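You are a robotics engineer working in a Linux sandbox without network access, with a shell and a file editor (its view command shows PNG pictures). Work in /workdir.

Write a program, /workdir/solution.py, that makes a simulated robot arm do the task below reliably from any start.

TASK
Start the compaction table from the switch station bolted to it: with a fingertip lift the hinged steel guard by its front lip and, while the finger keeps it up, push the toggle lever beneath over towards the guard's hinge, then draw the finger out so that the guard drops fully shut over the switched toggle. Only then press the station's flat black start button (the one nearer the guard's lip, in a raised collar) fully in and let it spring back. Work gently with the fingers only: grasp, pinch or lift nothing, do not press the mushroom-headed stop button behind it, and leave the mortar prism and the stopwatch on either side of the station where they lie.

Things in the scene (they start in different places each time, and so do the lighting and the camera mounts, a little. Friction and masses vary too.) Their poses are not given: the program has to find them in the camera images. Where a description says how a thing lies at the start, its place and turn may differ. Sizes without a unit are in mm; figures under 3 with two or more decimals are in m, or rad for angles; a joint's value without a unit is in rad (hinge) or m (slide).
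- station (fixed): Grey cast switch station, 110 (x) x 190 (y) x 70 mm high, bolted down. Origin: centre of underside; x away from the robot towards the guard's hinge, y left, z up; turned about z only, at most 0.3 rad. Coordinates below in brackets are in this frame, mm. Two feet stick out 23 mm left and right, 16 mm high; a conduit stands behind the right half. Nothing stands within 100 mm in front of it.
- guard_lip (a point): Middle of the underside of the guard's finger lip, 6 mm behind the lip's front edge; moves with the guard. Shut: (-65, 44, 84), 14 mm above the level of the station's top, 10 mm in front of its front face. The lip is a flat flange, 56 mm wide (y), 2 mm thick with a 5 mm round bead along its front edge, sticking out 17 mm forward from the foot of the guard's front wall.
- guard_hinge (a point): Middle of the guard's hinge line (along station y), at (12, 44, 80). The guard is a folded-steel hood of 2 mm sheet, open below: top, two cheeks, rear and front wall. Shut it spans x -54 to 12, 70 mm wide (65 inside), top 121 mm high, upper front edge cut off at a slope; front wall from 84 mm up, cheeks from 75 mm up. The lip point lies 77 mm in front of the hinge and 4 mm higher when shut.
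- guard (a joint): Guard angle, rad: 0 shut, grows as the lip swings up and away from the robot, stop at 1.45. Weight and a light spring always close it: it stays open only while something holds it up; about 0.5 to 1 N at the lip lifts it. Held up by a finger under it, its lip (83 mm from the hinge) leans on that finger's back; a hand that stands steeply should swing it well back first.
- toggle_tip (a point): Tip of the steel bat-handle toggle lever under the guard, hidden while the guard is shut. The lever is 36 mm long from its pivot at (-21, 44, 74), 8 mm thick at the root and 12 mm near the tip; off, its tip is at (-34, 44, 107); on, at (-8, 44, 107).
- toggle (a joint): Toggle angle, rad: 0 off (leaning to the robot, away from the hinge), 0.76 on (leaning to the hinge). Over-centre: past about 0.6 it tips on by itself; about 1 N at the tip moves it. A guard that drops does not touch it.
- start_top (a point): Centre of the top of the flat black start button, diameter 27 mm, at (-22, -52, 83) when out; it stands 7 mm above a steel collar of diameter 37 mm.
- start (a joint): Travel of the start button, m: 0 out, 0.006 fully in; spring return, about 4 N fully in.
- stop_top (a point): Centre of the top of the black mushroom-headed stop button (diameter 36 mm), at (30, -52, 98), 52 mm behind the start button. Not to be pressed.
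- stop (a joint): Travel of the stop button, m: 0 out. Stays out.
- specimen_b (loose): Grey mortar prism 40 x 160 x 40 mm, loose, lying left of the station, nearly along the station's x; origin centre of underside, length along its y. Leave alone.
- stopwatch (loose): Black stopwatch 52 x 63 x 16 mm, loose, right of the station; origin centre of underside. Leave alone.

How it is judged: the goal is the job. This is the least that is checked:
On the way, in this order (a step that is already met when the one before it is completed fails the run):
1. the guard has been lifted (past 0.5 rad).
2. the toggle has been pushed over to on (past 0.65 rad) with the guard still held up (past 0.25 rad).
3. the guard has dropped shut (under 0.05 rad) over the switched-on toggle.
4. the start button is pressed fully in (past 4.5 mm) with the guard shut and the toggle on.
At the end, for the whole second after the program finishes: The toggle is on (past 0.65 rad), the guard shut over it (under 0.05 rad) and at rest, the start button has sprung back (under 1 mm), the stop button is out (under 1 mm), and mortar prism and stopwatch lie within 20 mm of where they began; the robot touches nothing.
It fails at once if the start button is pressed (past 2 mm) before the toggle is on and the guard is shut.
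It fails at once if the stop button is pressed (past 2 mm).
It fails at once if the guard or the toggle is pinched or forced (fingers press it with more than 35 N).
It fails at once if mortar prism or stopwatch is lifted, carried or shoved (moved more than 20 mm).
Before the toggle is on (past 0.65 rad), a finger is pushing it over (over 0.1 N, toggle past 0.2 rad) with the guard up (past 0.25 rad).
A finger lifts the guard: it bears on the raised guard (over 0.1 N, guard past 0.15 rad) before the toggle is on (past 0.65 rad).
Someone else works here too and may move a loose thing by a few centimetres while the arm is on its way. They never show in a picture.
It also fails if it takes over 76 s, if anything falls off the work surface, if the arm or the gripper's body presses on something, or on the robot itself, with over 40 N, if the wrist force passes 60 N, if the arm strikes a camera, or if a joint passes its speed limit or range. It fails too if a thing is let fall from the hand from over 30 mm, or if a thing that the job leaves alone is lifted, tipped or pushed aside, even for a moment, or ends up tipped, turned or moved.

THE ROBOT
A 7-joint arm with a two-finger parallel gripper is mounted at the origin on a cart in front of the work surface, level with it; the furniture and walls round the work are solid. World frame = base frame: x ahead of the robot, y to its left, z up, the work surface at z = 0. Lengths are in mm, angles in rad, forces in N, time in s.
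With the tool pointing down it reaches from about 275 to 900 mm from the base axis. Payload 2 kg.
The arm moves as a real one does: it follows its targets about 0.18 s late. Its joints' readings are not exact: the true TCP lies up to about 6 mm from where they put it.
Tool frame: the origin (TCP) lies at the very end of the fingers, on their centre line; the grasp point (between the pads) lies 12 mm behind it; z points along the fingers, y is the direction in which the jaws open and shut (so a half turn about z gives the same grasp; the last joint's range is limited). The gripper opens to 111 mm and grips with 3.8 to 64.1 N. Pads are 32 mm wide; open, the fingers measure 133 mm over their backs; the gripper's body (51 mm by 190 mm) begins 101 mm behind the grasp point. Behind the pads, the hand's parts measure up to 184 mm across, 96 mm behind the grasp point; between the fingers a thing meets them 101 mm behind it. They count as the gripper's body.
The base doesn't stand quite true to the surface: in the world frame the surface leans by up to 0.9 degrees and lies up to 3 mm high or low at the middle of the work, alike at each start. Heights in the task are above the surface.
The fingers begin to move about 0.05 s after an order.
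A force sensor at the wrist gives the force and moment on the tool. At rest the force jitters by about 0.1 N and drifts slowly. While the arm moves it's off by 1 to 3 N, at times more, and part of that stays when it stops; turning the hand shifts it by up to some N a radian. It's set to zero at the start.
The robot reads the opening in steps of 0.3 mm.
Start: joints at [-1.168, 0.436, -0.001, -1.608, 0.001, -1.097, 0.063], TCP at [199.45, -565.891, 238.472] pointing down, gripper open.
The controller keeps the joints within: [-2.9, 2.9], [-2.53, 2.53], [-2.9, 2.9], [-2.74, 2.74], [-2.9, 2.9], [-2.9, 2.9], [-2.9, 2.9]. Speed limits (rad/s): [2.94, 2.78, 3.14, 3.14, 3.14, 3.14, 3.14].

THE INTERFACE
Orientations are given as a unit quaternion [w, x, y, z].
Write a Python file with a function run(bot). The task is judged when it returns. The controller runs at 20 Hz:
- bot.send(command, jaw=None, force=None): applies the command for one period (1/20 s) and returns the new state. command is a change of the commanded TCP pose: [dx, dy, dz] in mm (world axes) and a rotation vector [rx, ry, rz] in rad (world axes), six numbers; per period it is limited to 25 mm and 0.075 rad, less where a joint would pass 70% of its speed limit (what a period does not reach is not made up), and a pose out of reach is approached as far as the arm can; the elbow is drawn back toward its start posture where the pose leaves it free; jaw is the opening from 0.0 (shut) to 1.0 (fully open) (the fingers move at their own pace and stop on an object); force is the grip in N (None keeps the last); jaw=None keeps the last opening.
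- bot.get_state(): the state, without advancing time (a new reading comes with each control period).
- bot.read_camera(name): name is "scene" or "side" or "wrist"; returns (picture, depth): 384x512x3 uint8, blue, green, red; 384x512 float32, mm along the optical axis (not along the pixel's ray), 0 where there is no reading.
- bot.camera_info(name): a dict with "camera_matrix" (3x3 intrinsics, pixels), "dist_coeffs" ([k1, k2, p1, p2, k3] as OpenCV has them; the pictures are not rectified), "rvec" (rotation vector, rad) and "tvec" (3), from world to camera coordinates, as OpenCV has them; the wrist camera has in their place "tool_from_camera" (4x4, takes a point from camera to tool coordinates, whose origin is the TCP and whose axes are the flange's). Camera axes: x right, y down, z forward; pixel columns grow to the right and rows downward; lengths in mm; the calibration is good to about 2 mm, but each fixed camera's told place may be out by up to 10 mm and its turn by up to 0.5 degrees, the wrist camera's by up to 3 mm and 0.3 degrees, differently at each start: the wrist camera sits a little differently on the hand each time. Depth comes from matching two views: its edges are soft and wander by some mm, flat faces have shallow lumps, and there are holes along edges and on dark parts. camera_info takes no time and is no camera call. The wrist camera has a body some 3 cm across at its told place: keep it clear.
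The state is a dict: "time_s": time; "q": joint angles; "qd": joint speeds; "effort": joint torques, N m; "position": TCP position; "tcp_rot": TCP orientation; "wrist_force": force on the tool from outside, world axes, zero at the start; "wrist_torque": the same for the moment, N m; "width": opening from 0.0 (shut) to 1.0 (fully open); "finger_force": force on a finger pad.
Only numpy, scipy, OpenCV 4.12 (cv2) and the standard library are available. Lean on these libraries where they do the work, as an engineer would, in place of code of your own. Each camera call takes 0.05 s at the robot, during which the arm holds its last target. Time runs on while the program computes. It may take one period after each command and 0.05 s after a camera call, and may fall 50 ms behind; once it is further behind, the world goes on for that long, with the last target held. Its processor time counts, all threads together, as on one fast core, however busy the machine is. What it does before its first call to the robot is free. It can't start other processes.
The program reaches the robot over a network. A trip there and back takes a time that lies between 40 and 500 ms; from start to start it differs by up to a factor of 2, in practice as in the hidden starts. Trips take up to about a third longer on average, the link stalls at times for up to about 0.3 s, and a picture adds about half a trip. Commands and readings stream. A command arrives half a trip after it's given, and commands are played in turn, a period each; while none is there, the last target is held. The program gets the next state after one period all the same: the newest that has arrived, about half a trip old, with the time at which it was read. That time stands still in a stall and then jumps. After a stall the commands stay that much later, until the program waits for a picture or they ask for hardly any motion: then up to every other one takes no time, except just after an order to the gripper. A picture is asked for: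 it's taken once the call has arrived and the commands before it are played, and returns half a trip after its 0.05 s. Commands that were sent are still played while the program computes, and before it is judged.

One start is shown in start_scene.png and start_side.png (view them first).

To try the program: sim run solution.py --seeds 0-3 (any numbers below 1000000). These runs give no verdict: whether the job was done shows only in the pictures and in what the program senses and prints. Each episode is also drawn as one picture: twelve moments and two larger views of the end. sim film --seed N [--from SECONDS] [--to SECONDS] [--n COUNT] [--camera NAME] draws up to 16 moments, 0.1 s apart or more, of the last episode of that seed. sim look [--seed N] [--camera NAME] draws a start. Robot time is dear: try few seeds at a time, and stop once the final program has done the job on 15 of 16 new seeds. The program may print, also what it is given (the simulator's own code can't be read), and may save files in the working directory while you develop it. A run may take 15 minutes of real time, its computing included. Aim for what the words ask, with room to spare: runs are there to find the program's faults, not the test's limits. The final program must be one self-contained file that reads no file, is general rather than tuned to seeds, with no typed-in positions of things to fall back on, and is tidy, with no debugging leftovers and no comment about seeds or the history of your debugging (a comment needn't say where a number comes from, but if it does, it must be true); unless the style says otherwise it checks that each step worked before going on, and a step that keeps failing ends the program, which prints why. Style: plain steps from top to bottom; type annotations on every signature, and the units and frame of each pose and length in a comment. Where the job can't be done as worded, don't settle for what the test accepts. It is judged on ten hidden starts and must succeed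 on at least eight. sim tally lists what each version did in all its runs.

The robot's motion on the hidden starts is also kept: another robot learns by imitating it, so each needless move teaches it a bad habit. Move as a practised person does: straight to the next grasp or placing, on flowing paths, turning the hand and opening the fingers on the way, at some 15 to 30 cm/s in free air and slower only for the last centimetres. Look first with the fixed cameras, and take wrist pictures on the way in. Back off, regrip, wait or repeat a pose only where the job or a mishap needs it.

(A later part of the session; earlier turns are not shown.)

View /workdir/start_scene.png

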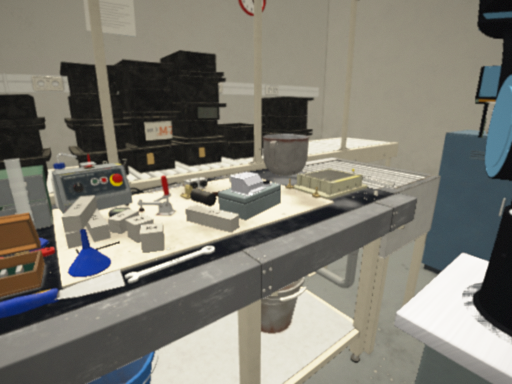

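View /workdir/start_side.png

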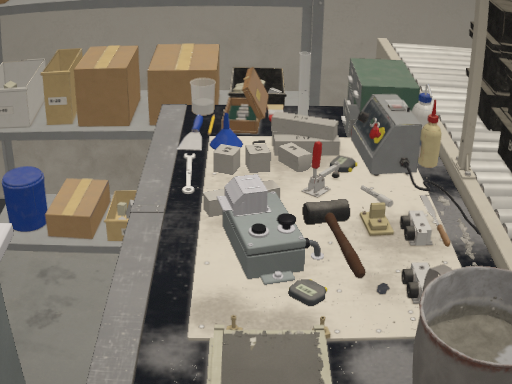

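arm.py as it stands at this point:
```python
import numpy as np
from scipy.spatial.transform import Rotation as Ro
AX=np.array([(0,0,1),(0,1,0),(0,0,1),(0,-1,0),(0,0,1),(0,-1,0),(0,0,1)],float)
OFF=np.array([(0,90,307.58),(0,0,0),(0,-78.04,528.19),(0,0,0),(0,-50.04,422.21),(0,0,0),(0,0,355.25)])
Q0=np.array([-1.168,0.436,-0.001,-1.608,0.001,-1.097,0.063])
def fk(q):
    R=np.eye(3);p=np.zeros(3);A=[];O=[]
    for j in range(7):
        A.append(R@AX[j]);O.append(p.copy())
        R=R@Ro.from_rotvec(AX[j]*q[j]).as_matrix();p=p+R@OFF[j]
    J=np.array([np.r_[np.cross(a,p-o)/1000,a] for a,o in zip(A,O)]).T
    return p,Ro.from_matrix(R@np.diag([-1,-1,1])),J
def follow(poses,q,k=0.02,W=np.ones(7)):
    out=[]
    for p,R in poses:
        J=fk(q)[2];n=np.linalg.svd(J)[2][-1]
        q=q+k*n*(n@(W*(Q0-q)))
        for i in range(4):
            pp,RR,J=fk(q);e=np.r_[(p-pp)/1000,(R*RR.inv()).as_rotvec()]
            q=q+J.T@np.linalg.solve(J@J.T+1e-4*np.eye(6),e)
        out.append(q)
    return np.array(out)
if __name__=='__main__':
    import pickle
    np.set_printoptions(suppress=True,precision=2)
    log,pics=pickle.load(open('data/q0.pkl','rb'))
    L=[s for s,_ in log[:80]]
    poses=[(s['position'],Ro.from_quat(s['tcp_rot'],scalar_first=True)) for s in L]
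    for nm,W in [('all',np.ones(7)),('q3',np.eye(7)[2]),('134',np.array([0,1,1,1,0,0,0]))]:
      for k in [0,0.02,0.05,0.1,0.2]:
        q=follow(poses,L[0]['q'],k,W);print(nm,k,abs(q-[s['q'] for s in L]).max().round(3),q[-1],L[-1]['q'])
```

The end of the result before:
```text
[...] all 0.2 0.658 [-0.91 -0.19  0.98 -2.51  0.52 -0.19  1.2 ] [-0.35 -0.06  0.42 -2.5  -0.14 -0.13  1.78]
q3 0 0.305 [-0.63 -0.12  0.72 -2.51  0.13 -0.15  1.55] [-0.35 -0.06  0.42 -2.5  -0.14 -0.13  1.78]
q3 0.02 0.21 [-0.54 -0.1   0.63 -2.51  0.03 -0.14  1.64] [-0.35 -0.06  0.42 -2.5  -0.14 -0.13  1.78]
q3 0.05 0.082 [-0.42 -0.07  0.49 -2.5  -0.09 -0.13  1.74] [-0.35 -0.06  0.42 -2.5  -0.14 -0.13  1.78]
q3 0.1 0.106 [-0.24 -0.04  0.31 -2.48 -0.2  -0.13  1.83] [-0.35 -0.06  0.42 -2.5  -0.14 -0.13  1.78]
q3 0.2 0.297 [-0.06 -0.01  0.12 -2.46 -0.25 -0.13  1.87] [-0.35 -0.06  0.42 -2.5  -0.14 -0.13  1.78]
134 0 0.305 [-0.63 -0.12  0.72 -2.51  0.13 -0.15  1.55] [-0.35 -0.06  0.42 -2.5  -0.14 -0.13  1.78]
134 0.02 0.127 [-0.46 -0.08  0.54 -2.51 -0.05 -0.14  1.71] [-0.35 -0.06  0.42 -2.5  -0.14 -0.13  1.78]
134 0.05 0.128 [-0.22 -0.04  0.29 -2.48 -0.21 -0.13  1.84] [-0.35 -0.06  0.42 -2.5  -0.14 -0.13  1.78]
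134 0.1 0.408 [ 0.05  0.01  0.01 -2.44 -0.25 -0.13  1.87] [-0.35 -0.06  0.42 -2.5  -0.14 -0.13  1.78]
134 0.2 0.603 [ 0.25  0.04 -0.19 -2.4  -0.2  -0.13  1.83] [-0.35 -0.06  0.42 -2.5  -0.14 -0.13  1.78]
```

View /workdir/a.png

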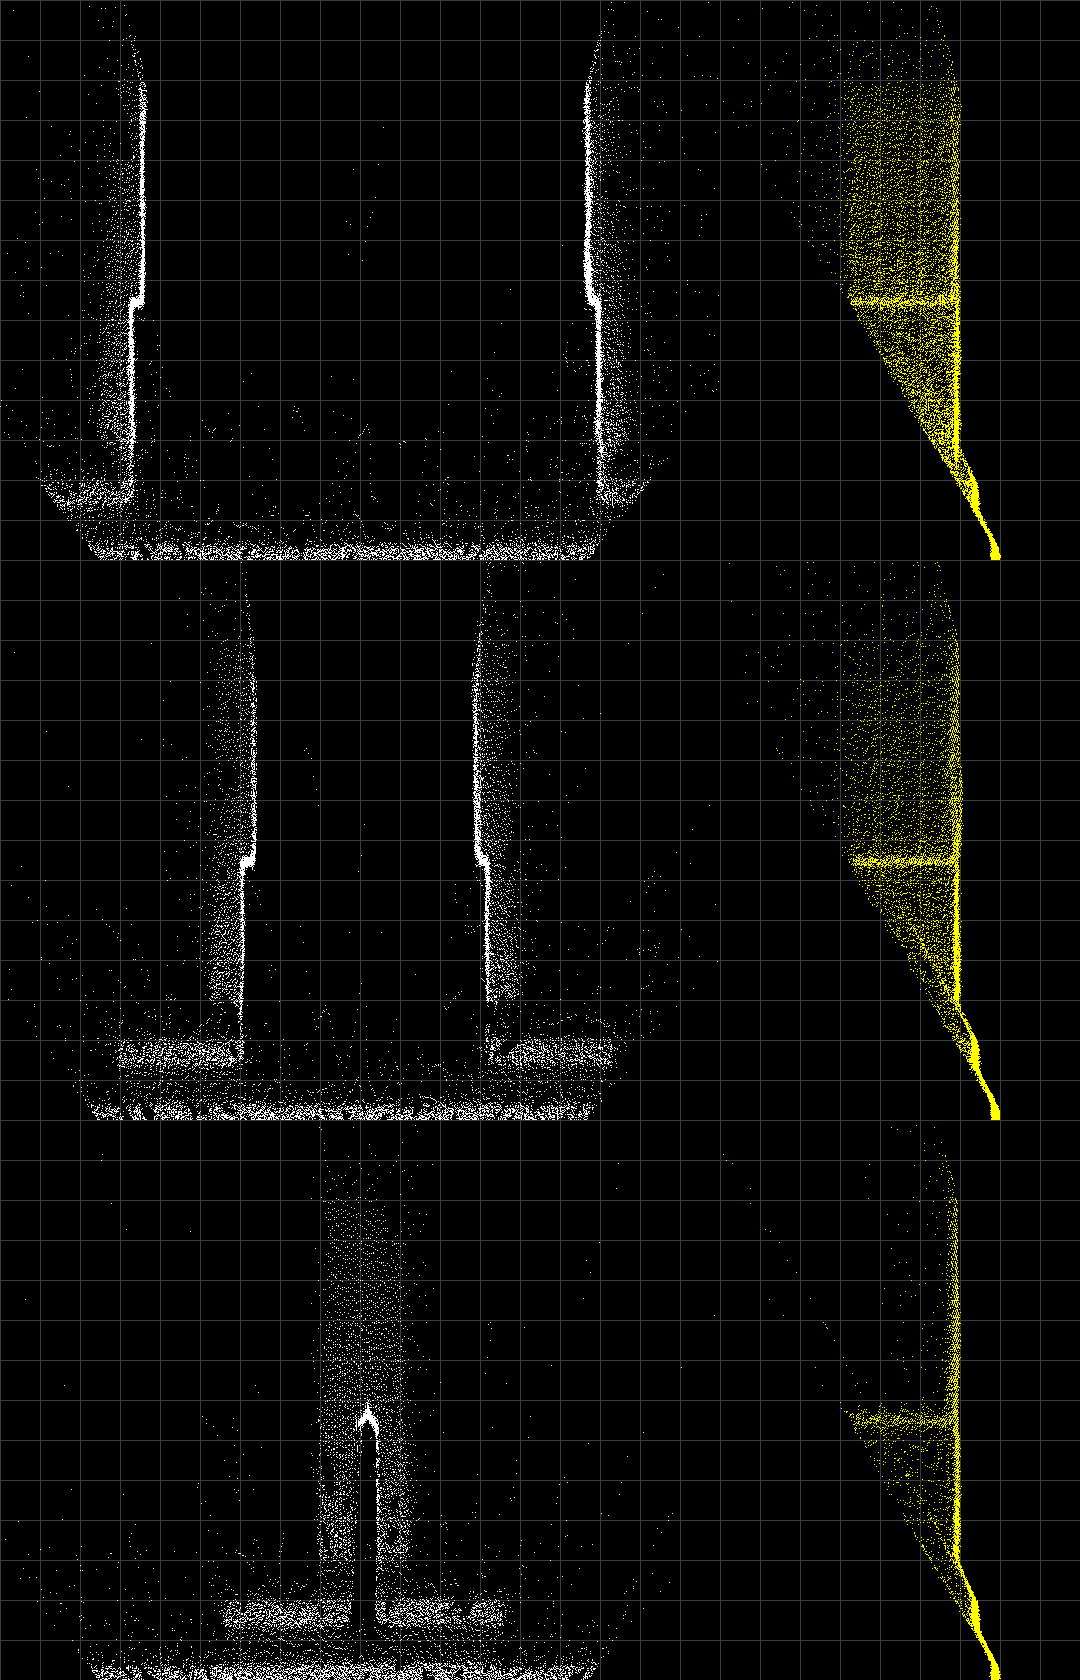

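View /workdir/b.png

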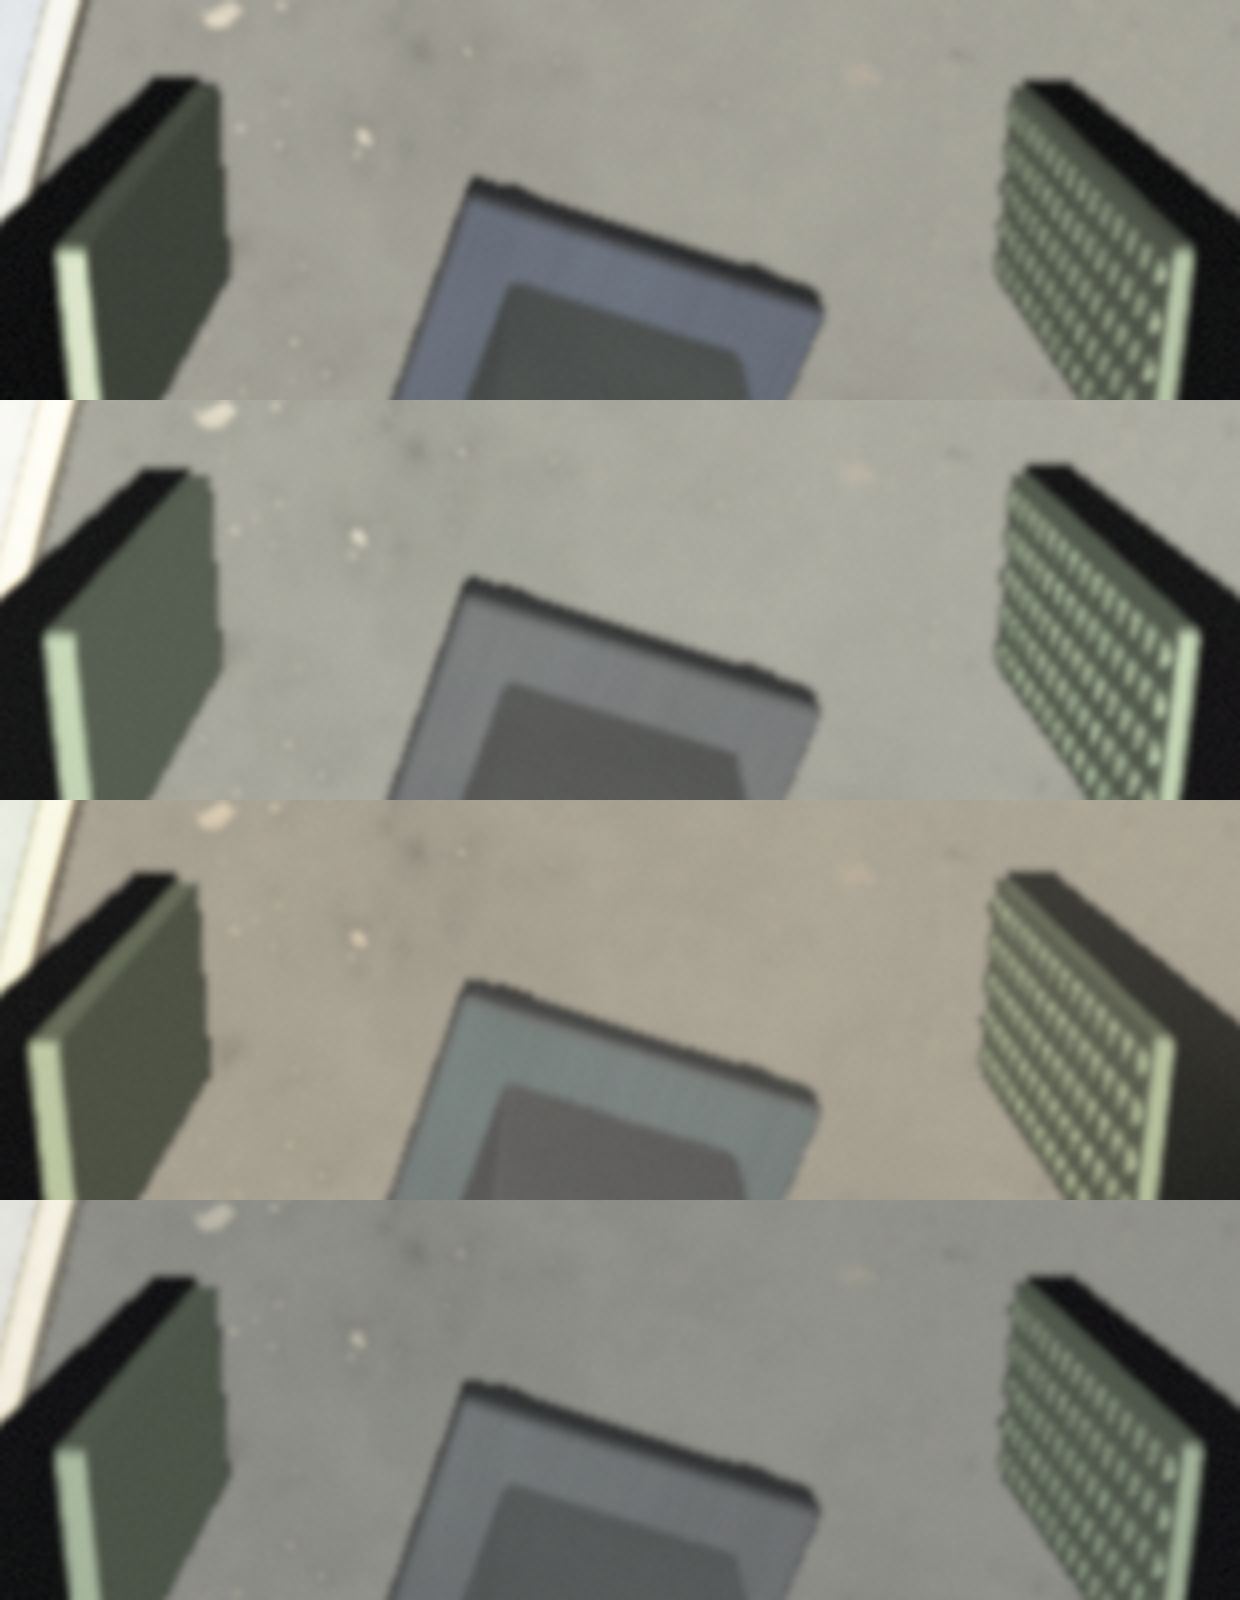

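```bash
cd /workdir; cat > per.py <<'E'
import cv2,numpy as np,time
from scipy.optimize import least_squares
from scipy.spatial.transform import Rotation as Ro
def campts(dep,i,step=1):
    v,u=np.nonzero(dep[::step,::step]>0);v=v*step;u=u*step
    n=cv2.undistortPointsIter(np.c_[u,v].astype(float)[:,None],i['camera_matrix'],i['dist_coeffs'],None,None,(1,10,0))[:,0]
    return np.c_[n,np.ones(len(n))]*dep[v,u,None]
def box(P,lo,hi):
    lo=np.array(lo,float);hi=np.array(hi,float)
    d=np.maximum(lo-P,P-hi)
    return np.linalg.norm(np.maximum(d,0),axis=1)+np.minimum(d.max(1),0)
def handcal(dep,i):
    T=i['tool_from_camera'];P=campts(dep,i)@T[:3,:3].T+T[:3,3]
    P=P[(P[:,2]<-12)&(P[:,2]>-85)&(abs(P[:,0])<25)&(abs(abs(P[:,1])-60)<12)]
    def f(t):
        Q=P+t;Q[:,1]=abs(Q[:,1])
        return np.minimum(box(Q,(-16,55.5,-60),(16,66.5,0)),box(Q,(-16,58.5,-110),(16,66.5,0)))
    r=least_squares(f,np.zeros(3),loss='cauchy',f_scale=0.5)
    Q=P+r.x
    pad=(Q[:,2]>-55)&(abs(Q[:,0])<12)
    sep=np.median(Q[pad&(Q[:,1]>0),1])-np.median(Q[pad&(Q[:,1]<0),1])
    return r.x,len(P),np.median(abs(r.fun)),sep
def stsdf(Q):
    g=box(Q,(-54,9,70),(12,79,121))
    return np.minimum(box(Q,(-55,-95,-20),(55,95,70)),g)
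def coarse(P):
    C=4.;o=np.array([350,-400.]);N=(150,200)
    ij=((P[:,:2]-o)/C).astype(int);k=(P[:,:2]>o).all(1)&(ij<N).all(1)
    H=np.full(N,np.nan,np.float32);np.fmax.at(H,tuple(ij[k].T),P[k,2])
    g=np.stack(np.meshgrid(np.arange(-35,36)*C,np.arange(-35,36)*C,indexing='ij'),-1).reshape(-1,2)
    maps=np.dstack([H<45,abs(H-75)<20,abs(H-118)<20]).astype(np.float32)
    best=[]
    for yaw in np.arange(-.35,.36,.05):
        x,y=(g@Ro.from_euler('z',yaw).as_matrix()[:2,:2]).T
        body=(abs(x)<55)&(abs(y)<95);gd=(abs(x+21)<33)&(abs(y-44)<35);ring=(abs(x)<85)&(abs(y)<120)&~body
        T=np.zeros((len(g),3),np.float32);T[ring]=(0.3,-1,-1);T[body]=(-1,1,-1);T[gd]=(-1,0,2)
        S=cv2.matchTemplate(maps,T.reshape(71,71,3),cv2.TM_CCORR)
        _,m,_,(j,i)=cv2.minMaxLoc(S);S2=S.copy();S2[max(0,i-20):i+20,max(0,j-20):j+20]=0
        best.append((m,*(o+(np.array([i,j])+35.5)*C),yaw,S2.max()))
    return np.array(max(best))
def fit(P,p,R,scales,six=True):
    for sc in scales:
        Q=R.inv().apply(P-p);Q=Q[(abs(stsdf(Q))<4*sc)&(Q[:,2]>22)];Q=Q[::len(Q)//3000+1]
        def f(x): return stsdf(Ro.from_rotvec(x[3:]/100*(six,six,1)).inv().apply(Q-x[:3]))
        r=least_squares(f,np.zeros(6),loss='cauchy',f_scale=sc,max_nfev=10)
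        p=p+R.apply(r.x[:3]);R=R*Ro.from_rotvec(r.x[3:]/100*(six,six,1))
    return p,R,len(Q),np.median(abs(r.fun))
def world(dep,i,step=1): return (campts(dep,i,step)-i['tvec'])@cv2.Rodrigues(i['rvec'])[0]
if __name__=='__main__':
    import pickle,glob
    np.set_printoptions(suppress=True,precision=2)
    for f in sorted(glob.glob('data/p*.pkl')):
        d=pickle.load(open(f,'rb'));print(handcal(d['wrist'][1],d['wrist_i']))
        Ps=[world(d[n][1],d[n+'_i']) for n in ['scene','side']]
        for P in Ps+[np.vstack(Ps)]:
            t=time.time();c=coarse(P);p,R,n,e=fit(P,np.r_[c[1:3],0],Ro.from_euler('z',c[3]),[5,3],False);print('  ',c,p,R.as_rotvec(),n,e,time.time()-t)
    log,pics=pickle.load(open('data/q0.pkl','rb'))
    W=[p for p in pics if p[1]=='wrist'];t=handcal(W[0][2][1],W[0][3])[0]
    c=coarse(np.vstack([world(q[2][1],q[3]) for q in pics[1:3]]));print(c)
    out=[]
    for w in W[1:]:
        T=w[3]['tool_from_camera'];P=campts(w[2][1],w[3])@T[:3,:3].T+T[:3,3]+t;P=P[P[:,2]>15]
        P=Ro.from_quat(w[4]['tcp_rot'],scalar_first=True).apply(P)+w[4]['position']
        p,R,n,e=fit(P,np.r_[c[1:3],0],Ro.from_euler('z',c[3]),[5,2,1]);print(w[0],p,R.as_rotvec()*57.3,n,e)
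        Q=R.inv().apply(P-p);Q=Q[(abs(Q[:,0])<90)&(abs(Q[:,1])<120)&(Q[:,2]>-9)&(Q[:,2]<130)]
        im=np.zeros((560,2000,3),np.uint8);im[::40]=60;im[:,::40]=60
        k=Q[:,1]>12;im[((130-Q[k,2])*4).astype(int),((Q[k,0]+90)*4).astype(int)]=255
        k=abs(Q[:,1]+52)<8;im[((130-Q[k,2])*4).astype(int),((Q[k,0]+90)*4).astype(int)]=(0,255,0)
        k=Q[:,0]>-50;im[((130-Q[k,2])*4).astype(int),((Q[k,1]+120)*4+800).astype(int)]=(0,255,255)
        out.append(im)
    cv2.imwrite('a.png',np.vstack(out[2:]))
E
python3 per.py
```

View /workdir/a.png

```text
(array([ 2.52, -0.69, -0.95]), 8716, np.float64(0.3348326270302868), np.float64(111.54724533564456))
   [486.1 640.   70.   -0.1  33.7] [647.74  63.92  -5.23] [ 0.    0.   -0.16] 1858 1.1107913869607557 0.1853194236755371
   [1284.4   656.     58.     -0.15  467.4 ] [658.29  66.04   8.68] [ 0.    0.   -0.12] 2505 1.9088341750471187 0.09587669372558594
   [1192.4   656.     62.     -0.15  409.9 ] [652.1   66.39   8.67] [ 0.    0.   -0.11] 2137 2.407253853560711 0.17703008651733398
(array([ 0.  , -0.47,  1.1 ]), 8915, np.float64(0.3008779002718853), np.float64(111.2186325172483))
   [353.7  640.    50.     0.05  29.2 ] [645.03  47.44   3.21] [0.   0.   0.06] 1803 1.249936039365565 0.09401869773864746
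   [1366.6   648.     42.      0.05  123.  ] [648.59  47.74  -5.15] [0.   0.   0.03] 2523 2.1965143840331365 0.09639358520507812
   [1400.8   644.     50.      0.05    0.  ] [645.12  47.8   -4.46] [0.   0.   0.05] 2321 2.176906698079108 0.2767300605773926
(array([1.38, 1.62, 0.21]), 9046, np.float64(0.3300450344878598), np.float64(111.13257067924636))
   [441.2  644.    50.    -0.05  52.6 ] [649.86  46.25  -0.9 ] [ 0.    0.   -0.08] 1866 1.19371949742186 0.09105920791625977
   [1367.3  648.    38.    -0.1  102.7] [649.73  45.74  -1.23] [ 0.    0.   -0.09] 2475 2.32942427456976 0.0899045467376709
   [1398.   648.    46.    -0.1    0. ] [649.74  45.71  -1.21] [ 0.    0.   -0.08] 2274 2.063934152011579 0.1254565715789795
(array([ 1.89, -1.25,  0.37]), 8876, np.float64(0.3509585308055634), np.float64(111.56039002746594))
   [506.  644.   54.   -0.3  63.8] [648.23  49.48   2.1 ] [ 0.    0.   -0.32] 1863 1.1578052402922623 0.09476733207702637
   [1234.3  648.    58.    -0.3  218.2] [647.93  62.36   5.96] [ 0.   0.  -0.3] 2661 2.074873888207719 0.10235404968261719
   [1327.3  648.    54.    -0.3   98.4] [650.52  61.05   4.93] [ 0.    0.   -0.31] 2356 2.2801334288098047 0.15473031997680664
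[1331.8  648.    54.    -0.3  101.3]
half [648.21  55.95   1.12] [ -0.67  -0.34 -17.67] 2924 0.566886546102161
a [649.14  52.48   2.3 ] [ -1.11  -0.34 -17.68] 2621 0.5198214357956008
b [650.72  51.9    4.29] [ -1.24  -0.73 -17.61] 2941 0.47030222031403923
c [649.07  52.06   4.44] [ -1.05  -0.45 -17.7 ] 2754 0.48196337589420324
d [649.02  53.17   1.9 ] [ -0.91  -0.45 -17.94] 2708 0.48293999527557574
```

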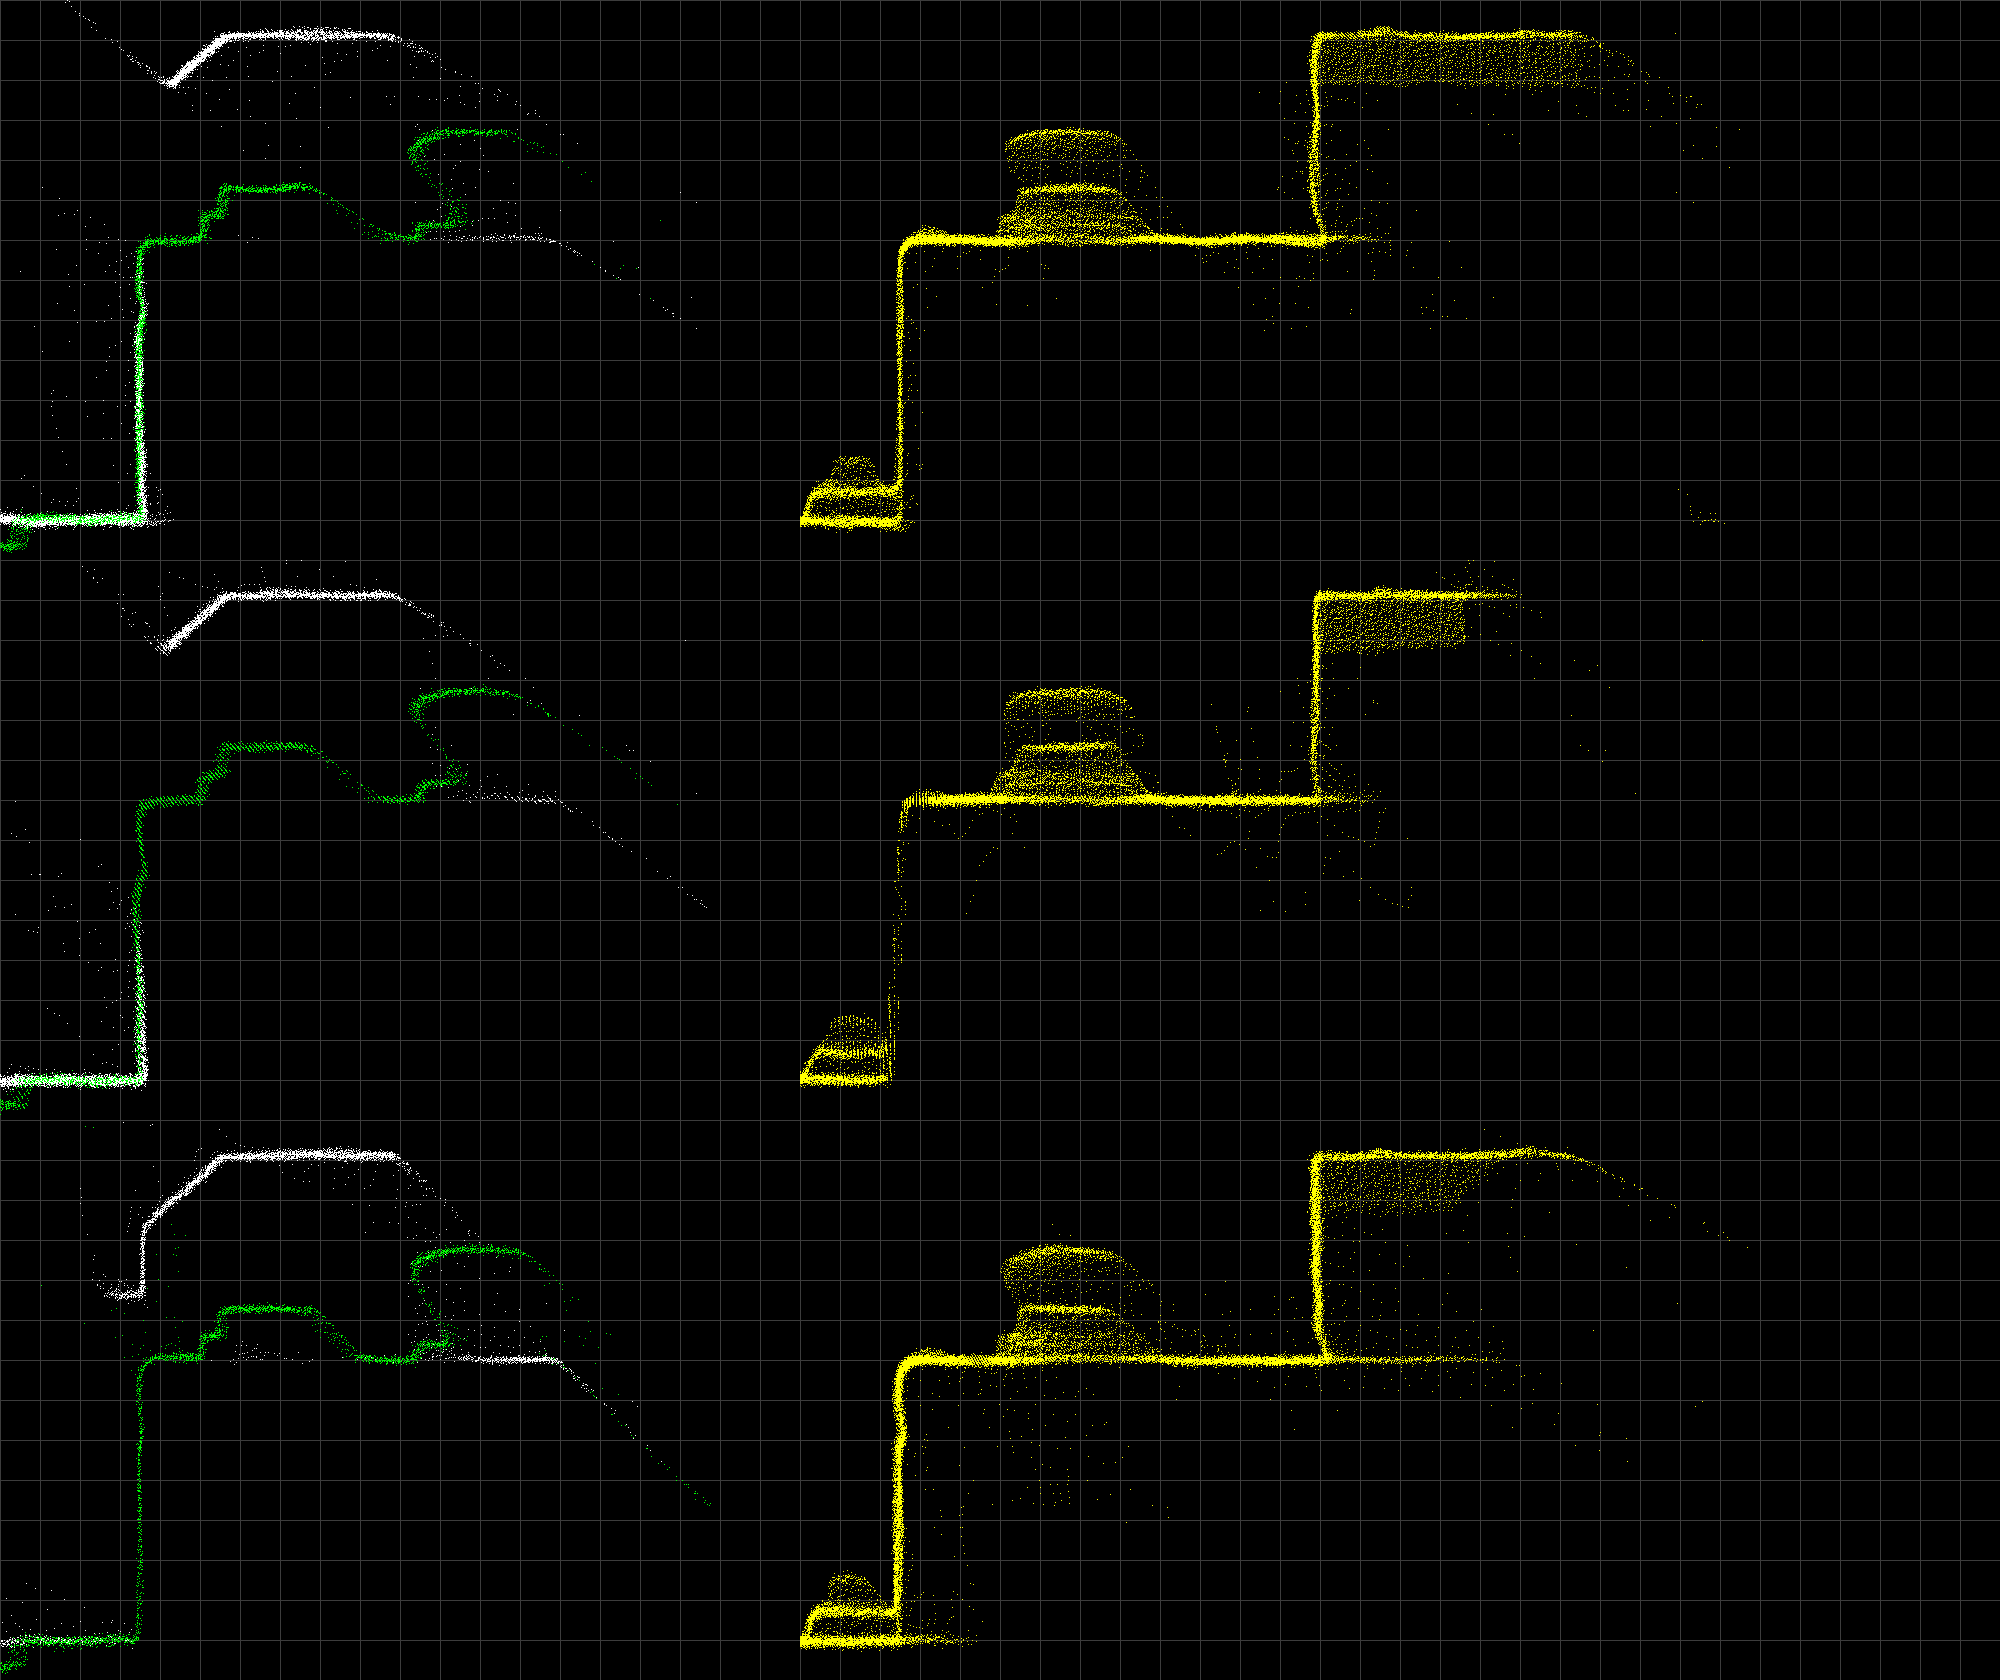

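```bash
cd /workdir; cat > plan.py <<'E'
from arm import *
np.set_printoptions(suppress=True,precision=2,linewidth=200)
def ori(yaw,pitch,roll): # roll 0: camera outward ; pi/2: camera right
    return Ro.from_euler('ZYZ',[yaw,np.pi/2+pitch,np.pi+roll])
p0,R0,_=fk(Q0)
print(R0.as_matrix(), ori(0,.8,np.pi/2).as_matrix())
def ss(u): u=np.clip(u,0,1); return u*u*(3-2*u)
def cyl(p): return np.array([np.arctan2(p[1],p[0]),np.hypot(*p[:2]),p[2]])
def path(p1,yaw,pitch,mode,n=80):
    R1=ori(yaw,pitch,np.pi/2);c0=cyl(p0-355*R0.apply([0,0,1]));c1=cyl(p1-355*R1.apply([0,0,1]))
    out=[]
    for u in ss(np.arange(1,n+1)/n):
        c=c0+(c1-c0)*u
        pl=lambda c:c[0]+np.arcsin(38/c[1])
        if mode==0: w=u;pu=u
        if mode==1: w=ss((u-.6)/.4);pu=ss(u/.9)
        if mode==2: w=u;pu=u
        R=ori(pl(c)+w*(yaw-pl(c1)),np.pi/2+(pitch-np.pi/2)*pu,0.063+u*(np.pi/2-0.063))
        out.append((np.array([c[1]*np.cos(c[0]),c[1]*np.sin(c[0]),c[2]])+355*R.apply([0,0,1]),R))
    return out
def ik(p,R):
    from scipy.optimize import least_squares
    def f(q):
        pp,RR,_=fk(q);return np.r_[(pp-p)/1000,(RR*R.inv()).as_rotvec(),q[2]*.1]
    return least_squares(f,[0,.4,0,-2.5,0,.6,1.57]).x
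for pitch in [.75,.85]:
  for yaw in [-.3,-.15,0,.15,.3]:
    Rs=Ro.from_euler('z',yaw);o=np.array([645,55,0])
    p1=o+Rs.apply([-112,25,92]);R1=ori(yaw,pitch,np.pi/2);q1=ik(p1,R1)
    print('pitch',pitch,'yaw',yaw,q1)
    for mode in [0,1,2]:
        P=path(p1,yaw,pitch,mode) if mode<2 else [fk(Q0+(q1-Q0)*u)[:2] for u in ss(np.arange(1,81)/80)]
        w=[p1]+[o+Rs.apply(v) for v in [(-68,44,60),(-52,44,112),(-25,44,90),(-90,44,85),(-15,-52,110),(-15,-52,84)]]
        P2=[(a+(b-a)*u,R1) for a,b in zip(w,w[1:]) for u in np.arange(1,21)/20]
        q=follow(P+P2,Q0,.06,np.eye(7)[2]);X=np.array([p for p,_ in P])
        print('  ',mode,q[79],q[-1],'maxq',abs(q).max(0)[[2,3,4,6]],'qd',(abs(np.diff(q,axis=0)).max()*20).round(2),'len',np.linalg.norm(np.diff(X,axis=0),axis=1).sum().round(),'zmin',X[:,2].min().round(),'xmax',(Rs.inv().apply(X-o)[X[:,1]>-150,0]).max().round())
E
python3 plan.py
```

```text
[[ 0.33 -0.94  0.  ]
 [-0.94 -0.33 -0.  ]
 [ 0.   -0.   -1.  ]] [[ 0.   -0.72  0.7 ]
 [-1.   -0.   -0.  ]
 [ 0.   -0.7  -0.72]]
pitch 0.75 yaw -0.3 [ 0.59  0.57 -0.   -2.31  1.14  0.68  1.23]
   0 [ 1.17  0.89 -0.7  -2.25  0.6   0.34  2.06] [ 0.43  0.64 -0.16 -2.25  0.71  0.56  1.45] maxq [0.73 2.25 1.   2.09] qd 1.19 len 878.0 zmin 92.0 xmax 1.0
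   1 [ 0.68  0.59 -0.11 -2.29  1.12  0.62  1.28] [ 0.28  0.6   0.01 -2.27  0.8   0.62  1.3 ] maxq [0.31 2.29 1.22 1.3 ] qd 1.33 len 949.0 zmin 92.0 xmax 46.0
   2 [ 0.58  0.56  0.02 -2.31  1.14  0.69  1.23] [ 0.28  0.6   0.02 -2.27  0.8   0.62  1.3 ] maxq [0.09 2.31 1.23 1.3 ] qd 0.82 len 971.0 zmin 83.0 xmax 68.0
pitch 0.75 yaw -0.15 [ 0.52  0.55  0.   -2.43  0.79  0.7   1.41]
   0 [ 0.81  0.66 -0.34 -2.39  0.6   0.61  1.71] [ 0.22  0.6  -0.01 -2.33  0.45  0.62  1.45] maxq [0.55 2.39 0.79 1.73] qd 1.12 len 846.0 zmin 92.0 xmax -48.0
   1 [ 0.45  0.54  0.08 -2.44  0.82  0.73  1.36] [ 0.19  0.59  0.03 -2.33  0.47  0.63  1.42] maxq [0.08 2.44 0.88 1.42] qd 0.97 len 895.0 zmin 92.0 xmax 2.0
   2 [ 0.42  0.53  0.13 -2.44  0.84  0.74  1.34] [ 0.19  0.59  0.03 -2.33  0.48  0.63  1.42] maxq [0.14 2.44 0.88 1.42] qd 0.71 len 912.0 zmin 74.0 xmax 0.0
pitch 0.75 yaw 0 [ 0.4   0.55 -0.   -2.53  0.43  0.77  1.54]
   0 [ 0.41  0.56 -0.01 -2.53  0.42  0.76  1.55] [ 0.1   0.6   0.01 -2.36  0.14  0.64  1.53] maxq [0.33 2.53 0.48 1.55] qd 0.93 len 818.0 zmin 92.0 xmax -87.0
   1 [ 0.24  0.52  0.2  -2.55  0.53  0.79  1.4 ] [ 0.09  0.6   0.03 -2.36  0.15  0.64  1.51] maxq [0.21 2.55 0.55 1.51] qd 0.86 len 854.0 zmin 92.0 xmax -39.0
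   2 [ 0.22  0.51  0.23 -2.55  0.54  0.8   1.38] [ 0.09  0.6   0.03 -2.36  0.15  0.64  1.51] maxq [0.25 2.55 0.55 1.51] qd 0.68 len 872.0 zmin 68.0 xmax -58.0
pitch 0.75 yaw 0.15 [ 0.23  0.56 -0.   -2.59  0.08  0.83  1.57]
   0 [ 0.03  0.51  0.25 -2.62  0.21  0.81  1.4 ] [-0.02  0.6   0.02 -2.37 -0.17  0.65  1.59] maxq [0.27 2.62 0.25 1.6 ] qd 0.68 len 795.0 zmin 92.0 xmax -108.0
   1 [ 0.    0.51  0.28 -2.62  0.23  0.81  1.38] [-0.02  0.6   0.03 -2.37 -0.16  0.65  1.59] maxq [0.32 2.62 0.26 1.6 ] qd 0.86 len 827.0 zmin 92.0 xmax -79.0
   2 [-0.02  0.5   0.31 -2.63  0.25  0.81  1.36] [-0.02  0.6   0.03 -2.37 -0.16  0.65  1.59] maxq [0.36 2.63 0.32 1.6 ] qd 0.69 len 848.0 zmin 67.0 xmax -95.0
pitch 0.75 yaw 0.3 [ 0.02  0.55  0.   -2.61 -0.28  0.84  1.56]
   0 [-0.41  0.49  0.57 -2.67  0.05  0.75  1.22] [-0.14  0.61  0.04 -2.35 -0.47  0.65  1.65] maxq [0.71 2.67 0.49 1.67] qd 1.03 len 778.0 zmin 92.0 xmax -112.0
   1 [-0.25  0.5   0.36 -2.65 -0.08  0.78  1.34] [-0.13  0.61  0.03 -2.35 -0.48  0.65  1.66] maxq [0.44 2.65 0.5  1.69] qd 0.85 len 813.0 zmin 92.0 xmax -103.0
   2 [-0.29  0.49  0.41 -2.66 -0.05  0.77  1.31] [-0.13  0.61  0.03 -2.35 -0.47  0.65  1.66] maxq [0.47 2.66 0.5  1.69] qd 0.69 len 832.0 zmin 68.0 xmax -111.0
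pitch 0.85 yaw -0.3 [ 0.52  0.51 -0.   -2.25  1.29  0.53  1.  ]
   0 [ 1.14  0.84 -0.73 -2.22  0.39  0.21  2.19] [ 0.61  0.7  -0.43 -2.18  0.49  0.32  1.71] maxq [0.73 2.22 0.59 2.2 ] qd 1.12 len 870.0 zmin 92.0 xmax -6.0
   1 [ 0.98  0.69 -0.55 -2.18  1.05  0.25  1.4 ] [ 0.24  0.55 -0.   -2.2   0.96  0.43  1.09] maxq [0.64 2.2  1.49 1.43] qd 1.32 len 925.0 zmin 92.0 xmax 36.0
   2 [ 0.59  0.52 -0.08 -2.24  1.28  0.49  1.03] [ 0.22  0.55  0.03 -2.21  0.97  0.44  1.06] maxq [0.14 2.24 1.46 1.06] qd 0.85 len 973.0 zmin 92.0 xmax 70.0
pitch 0.85 yaw -0.15 [ 0.46  0.49  0.   -2.36  0.91  0.5   1.22]
   0 [ 0.87  0.65 -0.47 -2.33  0.48  0.39  1.8 ] [ 0.23  0.56 -0.06 -2.25  0.51  0.4   1.37] maxq [0.55 2.33 0.79 1.83] qd 1.05 len 840.0 zmin 92.0 xmax -53.0
   1 [ 0.56  0.51 -0.12 -2.34  0.84  0.47  1.31] [ 0.14  0.54  0.05 -2.26  0.61  0.42  1.23] maxq [0.3  2.34 1.02 1.31] qd 1.03 len 879.0 zmin 92.0 xmax -7.0
   2 [ 0.43  0.48  0.04 -2.36  0.92  0.52  1.19] [ 0.13  0.54  0.06 -2.26  0.62  0.42  1.22] maxq [0.1  2.36 1.07 1.22] qd 0.71 len 905.0 zmin 88.0 xmax 1.0
pitch 0.85 yaw 0 [ 0.37  0.48  0.   -2.46  0.49  0.53  1.42]
   0 [ 0.47  0.51 -0.12 -2.45  0.4   0.52  1.54] [ 0.07  0.55  0.04 -2.29  0.21  0.42  1.45] maxq [0.33 2.45 0.53 1.54] qd 0.88 len 813.0 zmin 92.0 xmax -90.0
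   1 [ 0.27  0.46  0.11 -2.47  0.56  0.54  1.33] [ 0.04  0.54  0.07 -2.29  0.24  0.42  1.41] maxq [0.11 2.47 0.63 1.41] qd 0.77 len 843.0 zmin 92.0 xmax -47.0
   2 [ 0.22  0.45  0.17 -2.47  0.6   0.55  1.28] [ 0.04  0.54  0.08 -2.29  0.24  0.42  1.4 ] maxq [0.18 2.47 0.65 1.4 ] qd 0.63 len 857.0 zmin 83.0 xmax -61.0
pitch 0.85 yaw 0.15 [ 0.22  0.47 -0.   -2.52  0.08  0.58  1.55]
   0 [ 0.05  0.44  0.21 -2.54  0.24  0.56  1.38] [-0.05  0.55  0.07 -2.31 -0.15  0.43  1.58] maxq [0.22 2.54 0.26 1.58] qd 0.6 len 791.0 zmin 92.0 xmax -109.0
   1 [ 0.01  0.43  0.26 -2.55  0.27  0.56  1.34] [-0.05  0.55  0.08 -2.31 -0.14  0.43  1.57] maxq [0.28 2.55 0.3  1.57] qd 0.77 len 818.0 zmin 92.0 xmax -83.0
   2 [-0.02  0.43  0.29 -2.55  0.29  0.56  1.32] [-0.05  0.55  0.08 -2.31 -0.14  0.43  1.57] maxq [0.31 2.55 0.34 1.57] qd 0.61 len 829.0 zmin 82.0 xmax -99.0
pitch 0.85 yaw 0.3 [ 0.04  0.48  0.   -2.55 -0.3   0.61  1.62]
   0 [-0.42  0.41  0.6  -2.6   0.14  0.52  1.18] [-0.16  0.56  0.1  -2.31 -0.5   0.44  1.7 ] maxq [0.69 2.61 0.5  1.7 ] qd 0.89 len 773.0 zmin 92.0 xmax -112.0
   1 [-0.27  0.42  0.4  -2.59 -0.02  0.54  1.34] [-0.15  0.56  0.08 -2.3  -0.51  0.45  1.72] maxq [0.47 2.59 0.53 1.73] qd 0.84 len 803.0 zmin 92.0 xmax -104.0
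   2 [-0.28  0.42  0.41 -2.59 -0.01  0.54  1.32] [-0.15  0.56  0.08 -2.3  -0.51  0.45  1.72] maxq [0.45 2.59 0.52 1.73] qd 0.62 len 814.0 zmin 82.0 xmax -112.0
```

```bash
cd /workdir; cat > plan2.py <<'E'
from arm import *
import itertools
from multiprocessing import Pool
np.set_printoptions(suppress=True,precision=2,linewidth=200)
def ori(yaw,pitch,roll): return Ro.from_euler('ZYZ',[yaw,np.pi/2+pitch,np.pi+roll])
p0,R0,_=fk(Q0)
def ss(u): u=np.clip(u,0,1); return u*u*(3-2*u)
def path(o,yaw,pitch,a,b,zc,xc,n=80):
    Rs=Ro.from_euler('z',yaw);p1=o+Rs.apply([-112,25,92])
    c=np.array([p1[0]+xc,(p0[1]+p1[1])/2,zc])
    az=lambda p:np.arctan2(p[1],p[0])
    out=[]
    for u in ss(np.arange(1,n+1)/n):
        p=(1-u)**2*p0+2*u*(1-u)*c+u*u*p1
        w=u**a
        out.append((p,ori(az(p)+(1-w)*(-1.168-az(p0))+w*(yaw-az(p1)),np.pi/2+(pitch-np.pi/2)*(1-(1-u)**b),0.063+u*(np.pi/2-0.063))))
    return out
def ev(par):
    res=[]
    for o,yaw in [((645,55,0),-.3),((645,55,0),.3),((620,0,0),.3),((680,90,0),-.3),((680,0,0),-.3)]:
        P=path(np.array(o),yaw,*par);q=follow(P,Q0,.06,np.eye(7)[2])
        res.append(np.r_[abs(q).max(0)[[2,3,4,6]],abs(np.diff(q,axis=0)).max()*20,abs(np.diff(q,axis=0)).sum(),-q[-1,5]])
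    return par,np.max(res,0)
with Pool(4) as p:
    R=p.map(ev,list(itertools.product([.75,.82],[1,2,4],[1,1.5,2],[130,190],[-20,40])))
for par,r in sorted(R,key=lambda x:x[1][5])[:25]: print(par,r)
E
OMP_NUM_THREADS=1 python3 plan2.py
```

```text
(0.82, 4, 2, 130, 40) [ 0.42  2.67  1.38  1.39  0.91  7.59 -0.52]
(0.75, 4, 1.5, 130, 40) [ 0.41  2.7   1.26  1.37  0.9   7.68 -0.63]
(0.75, 4, 2, 130, 40) [ 0.39  2.7   1.27  1.37  0.85  7.76 -0.69]
(0.82, 4, 2, 130, -20) [ 0.4   2.67  1.38  1.39  0.94  7.82 -0.53]
(0.75, 4, 1.5, 130, -20) [ 0.39  2.71  1.26  1.38  1.    7.92 -0.64]
(0.75, 4, 2, 130, -20) [ 0.38  2.72  1.27  1.38  0.91  8.01 -0.69]
(0.75, 4, 2, 190, 40) [ 0.38  2.7   1.26  1.38  1.11  8.06 -0.64]
(0.82, 4, 1.5, 130, 40) [ 0.44  2.67  1.38  1.38  0.96  8.07 -0.4 ]
(0.82, 4, 1.5, 130, -20) [ 0.42  2.67  1.38  1.39  1.02  8.17 -0.42]
(0.75, 4, 1, 130, 40) [ 0.46  2.71  1.22  1.36  0.99  8.22 -0.44]
(0.75, 4, 1.5, 190, 40) [ 0.41  2.7   1.25  1.38  1.22  8.25 -0.55]
(0.82, 4, 2, 190, 40) [ 0.42  2.67  1.38  1.39  1.14  8.34 -0.4 ]
(0.75, 2, 2, 130, 40) [ 0.54  2.71  1.25  1.35  1.42  8.36 -0.57]
(0.75, 4, 1, 130, -20) [ 0.44  2.71  1.23  1.37  1.1   8.37 -0.46]
(0.75, 4, 2, 190, -20) [ 0.36  2.71  1.26  1.39  1.43  8.44 -0.64]
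(0.82, 4, 1, 130, 40) [ 0.71  2.67  1.08  1.58  1.    8.56 -0.13]
(0.75, 2, 1.5, 130, 40) [ 0.59  2.72  1.21  1.39  1.4   8.63 -0.42]
(0.75, 4, 1.5, 190, -20) [ 0.39  2.71  1.25  1.39  1.53  8.63 -0.55]
(0.82, 4, 2, 190, -20) [ 0.4   2.67  1.38  1.4   1.43  8.67 -0.4 ]
(0.75, 2, 2, 130, -20) [ 0.53  2.73  1.25  1.35  1.62  8.68 -0.58]
(0.82, 2, 1, 130, 40) [ 0.75  2.69  0.75  1.97  1.26  8.69 -0.13]
(0.82, 4, 1, 130, -20) [ 0.71  2.67  1.09  1.55  1.1   8.79 -0.13]
(0.75, 2, 1, 130, 40) [ 0.7   2.72  0.93  1.79  1.33  8.82 -0.24]
(0.82, 2, 2, 130, 40) [ 0.6   2.68  1.29  1.34  1.37  8.85 -0.21]
(0.82, 2, 1.5, 130, 40) [ 0.71  2.68  1.06  1.62  1.34  8.85 -0.13]
```

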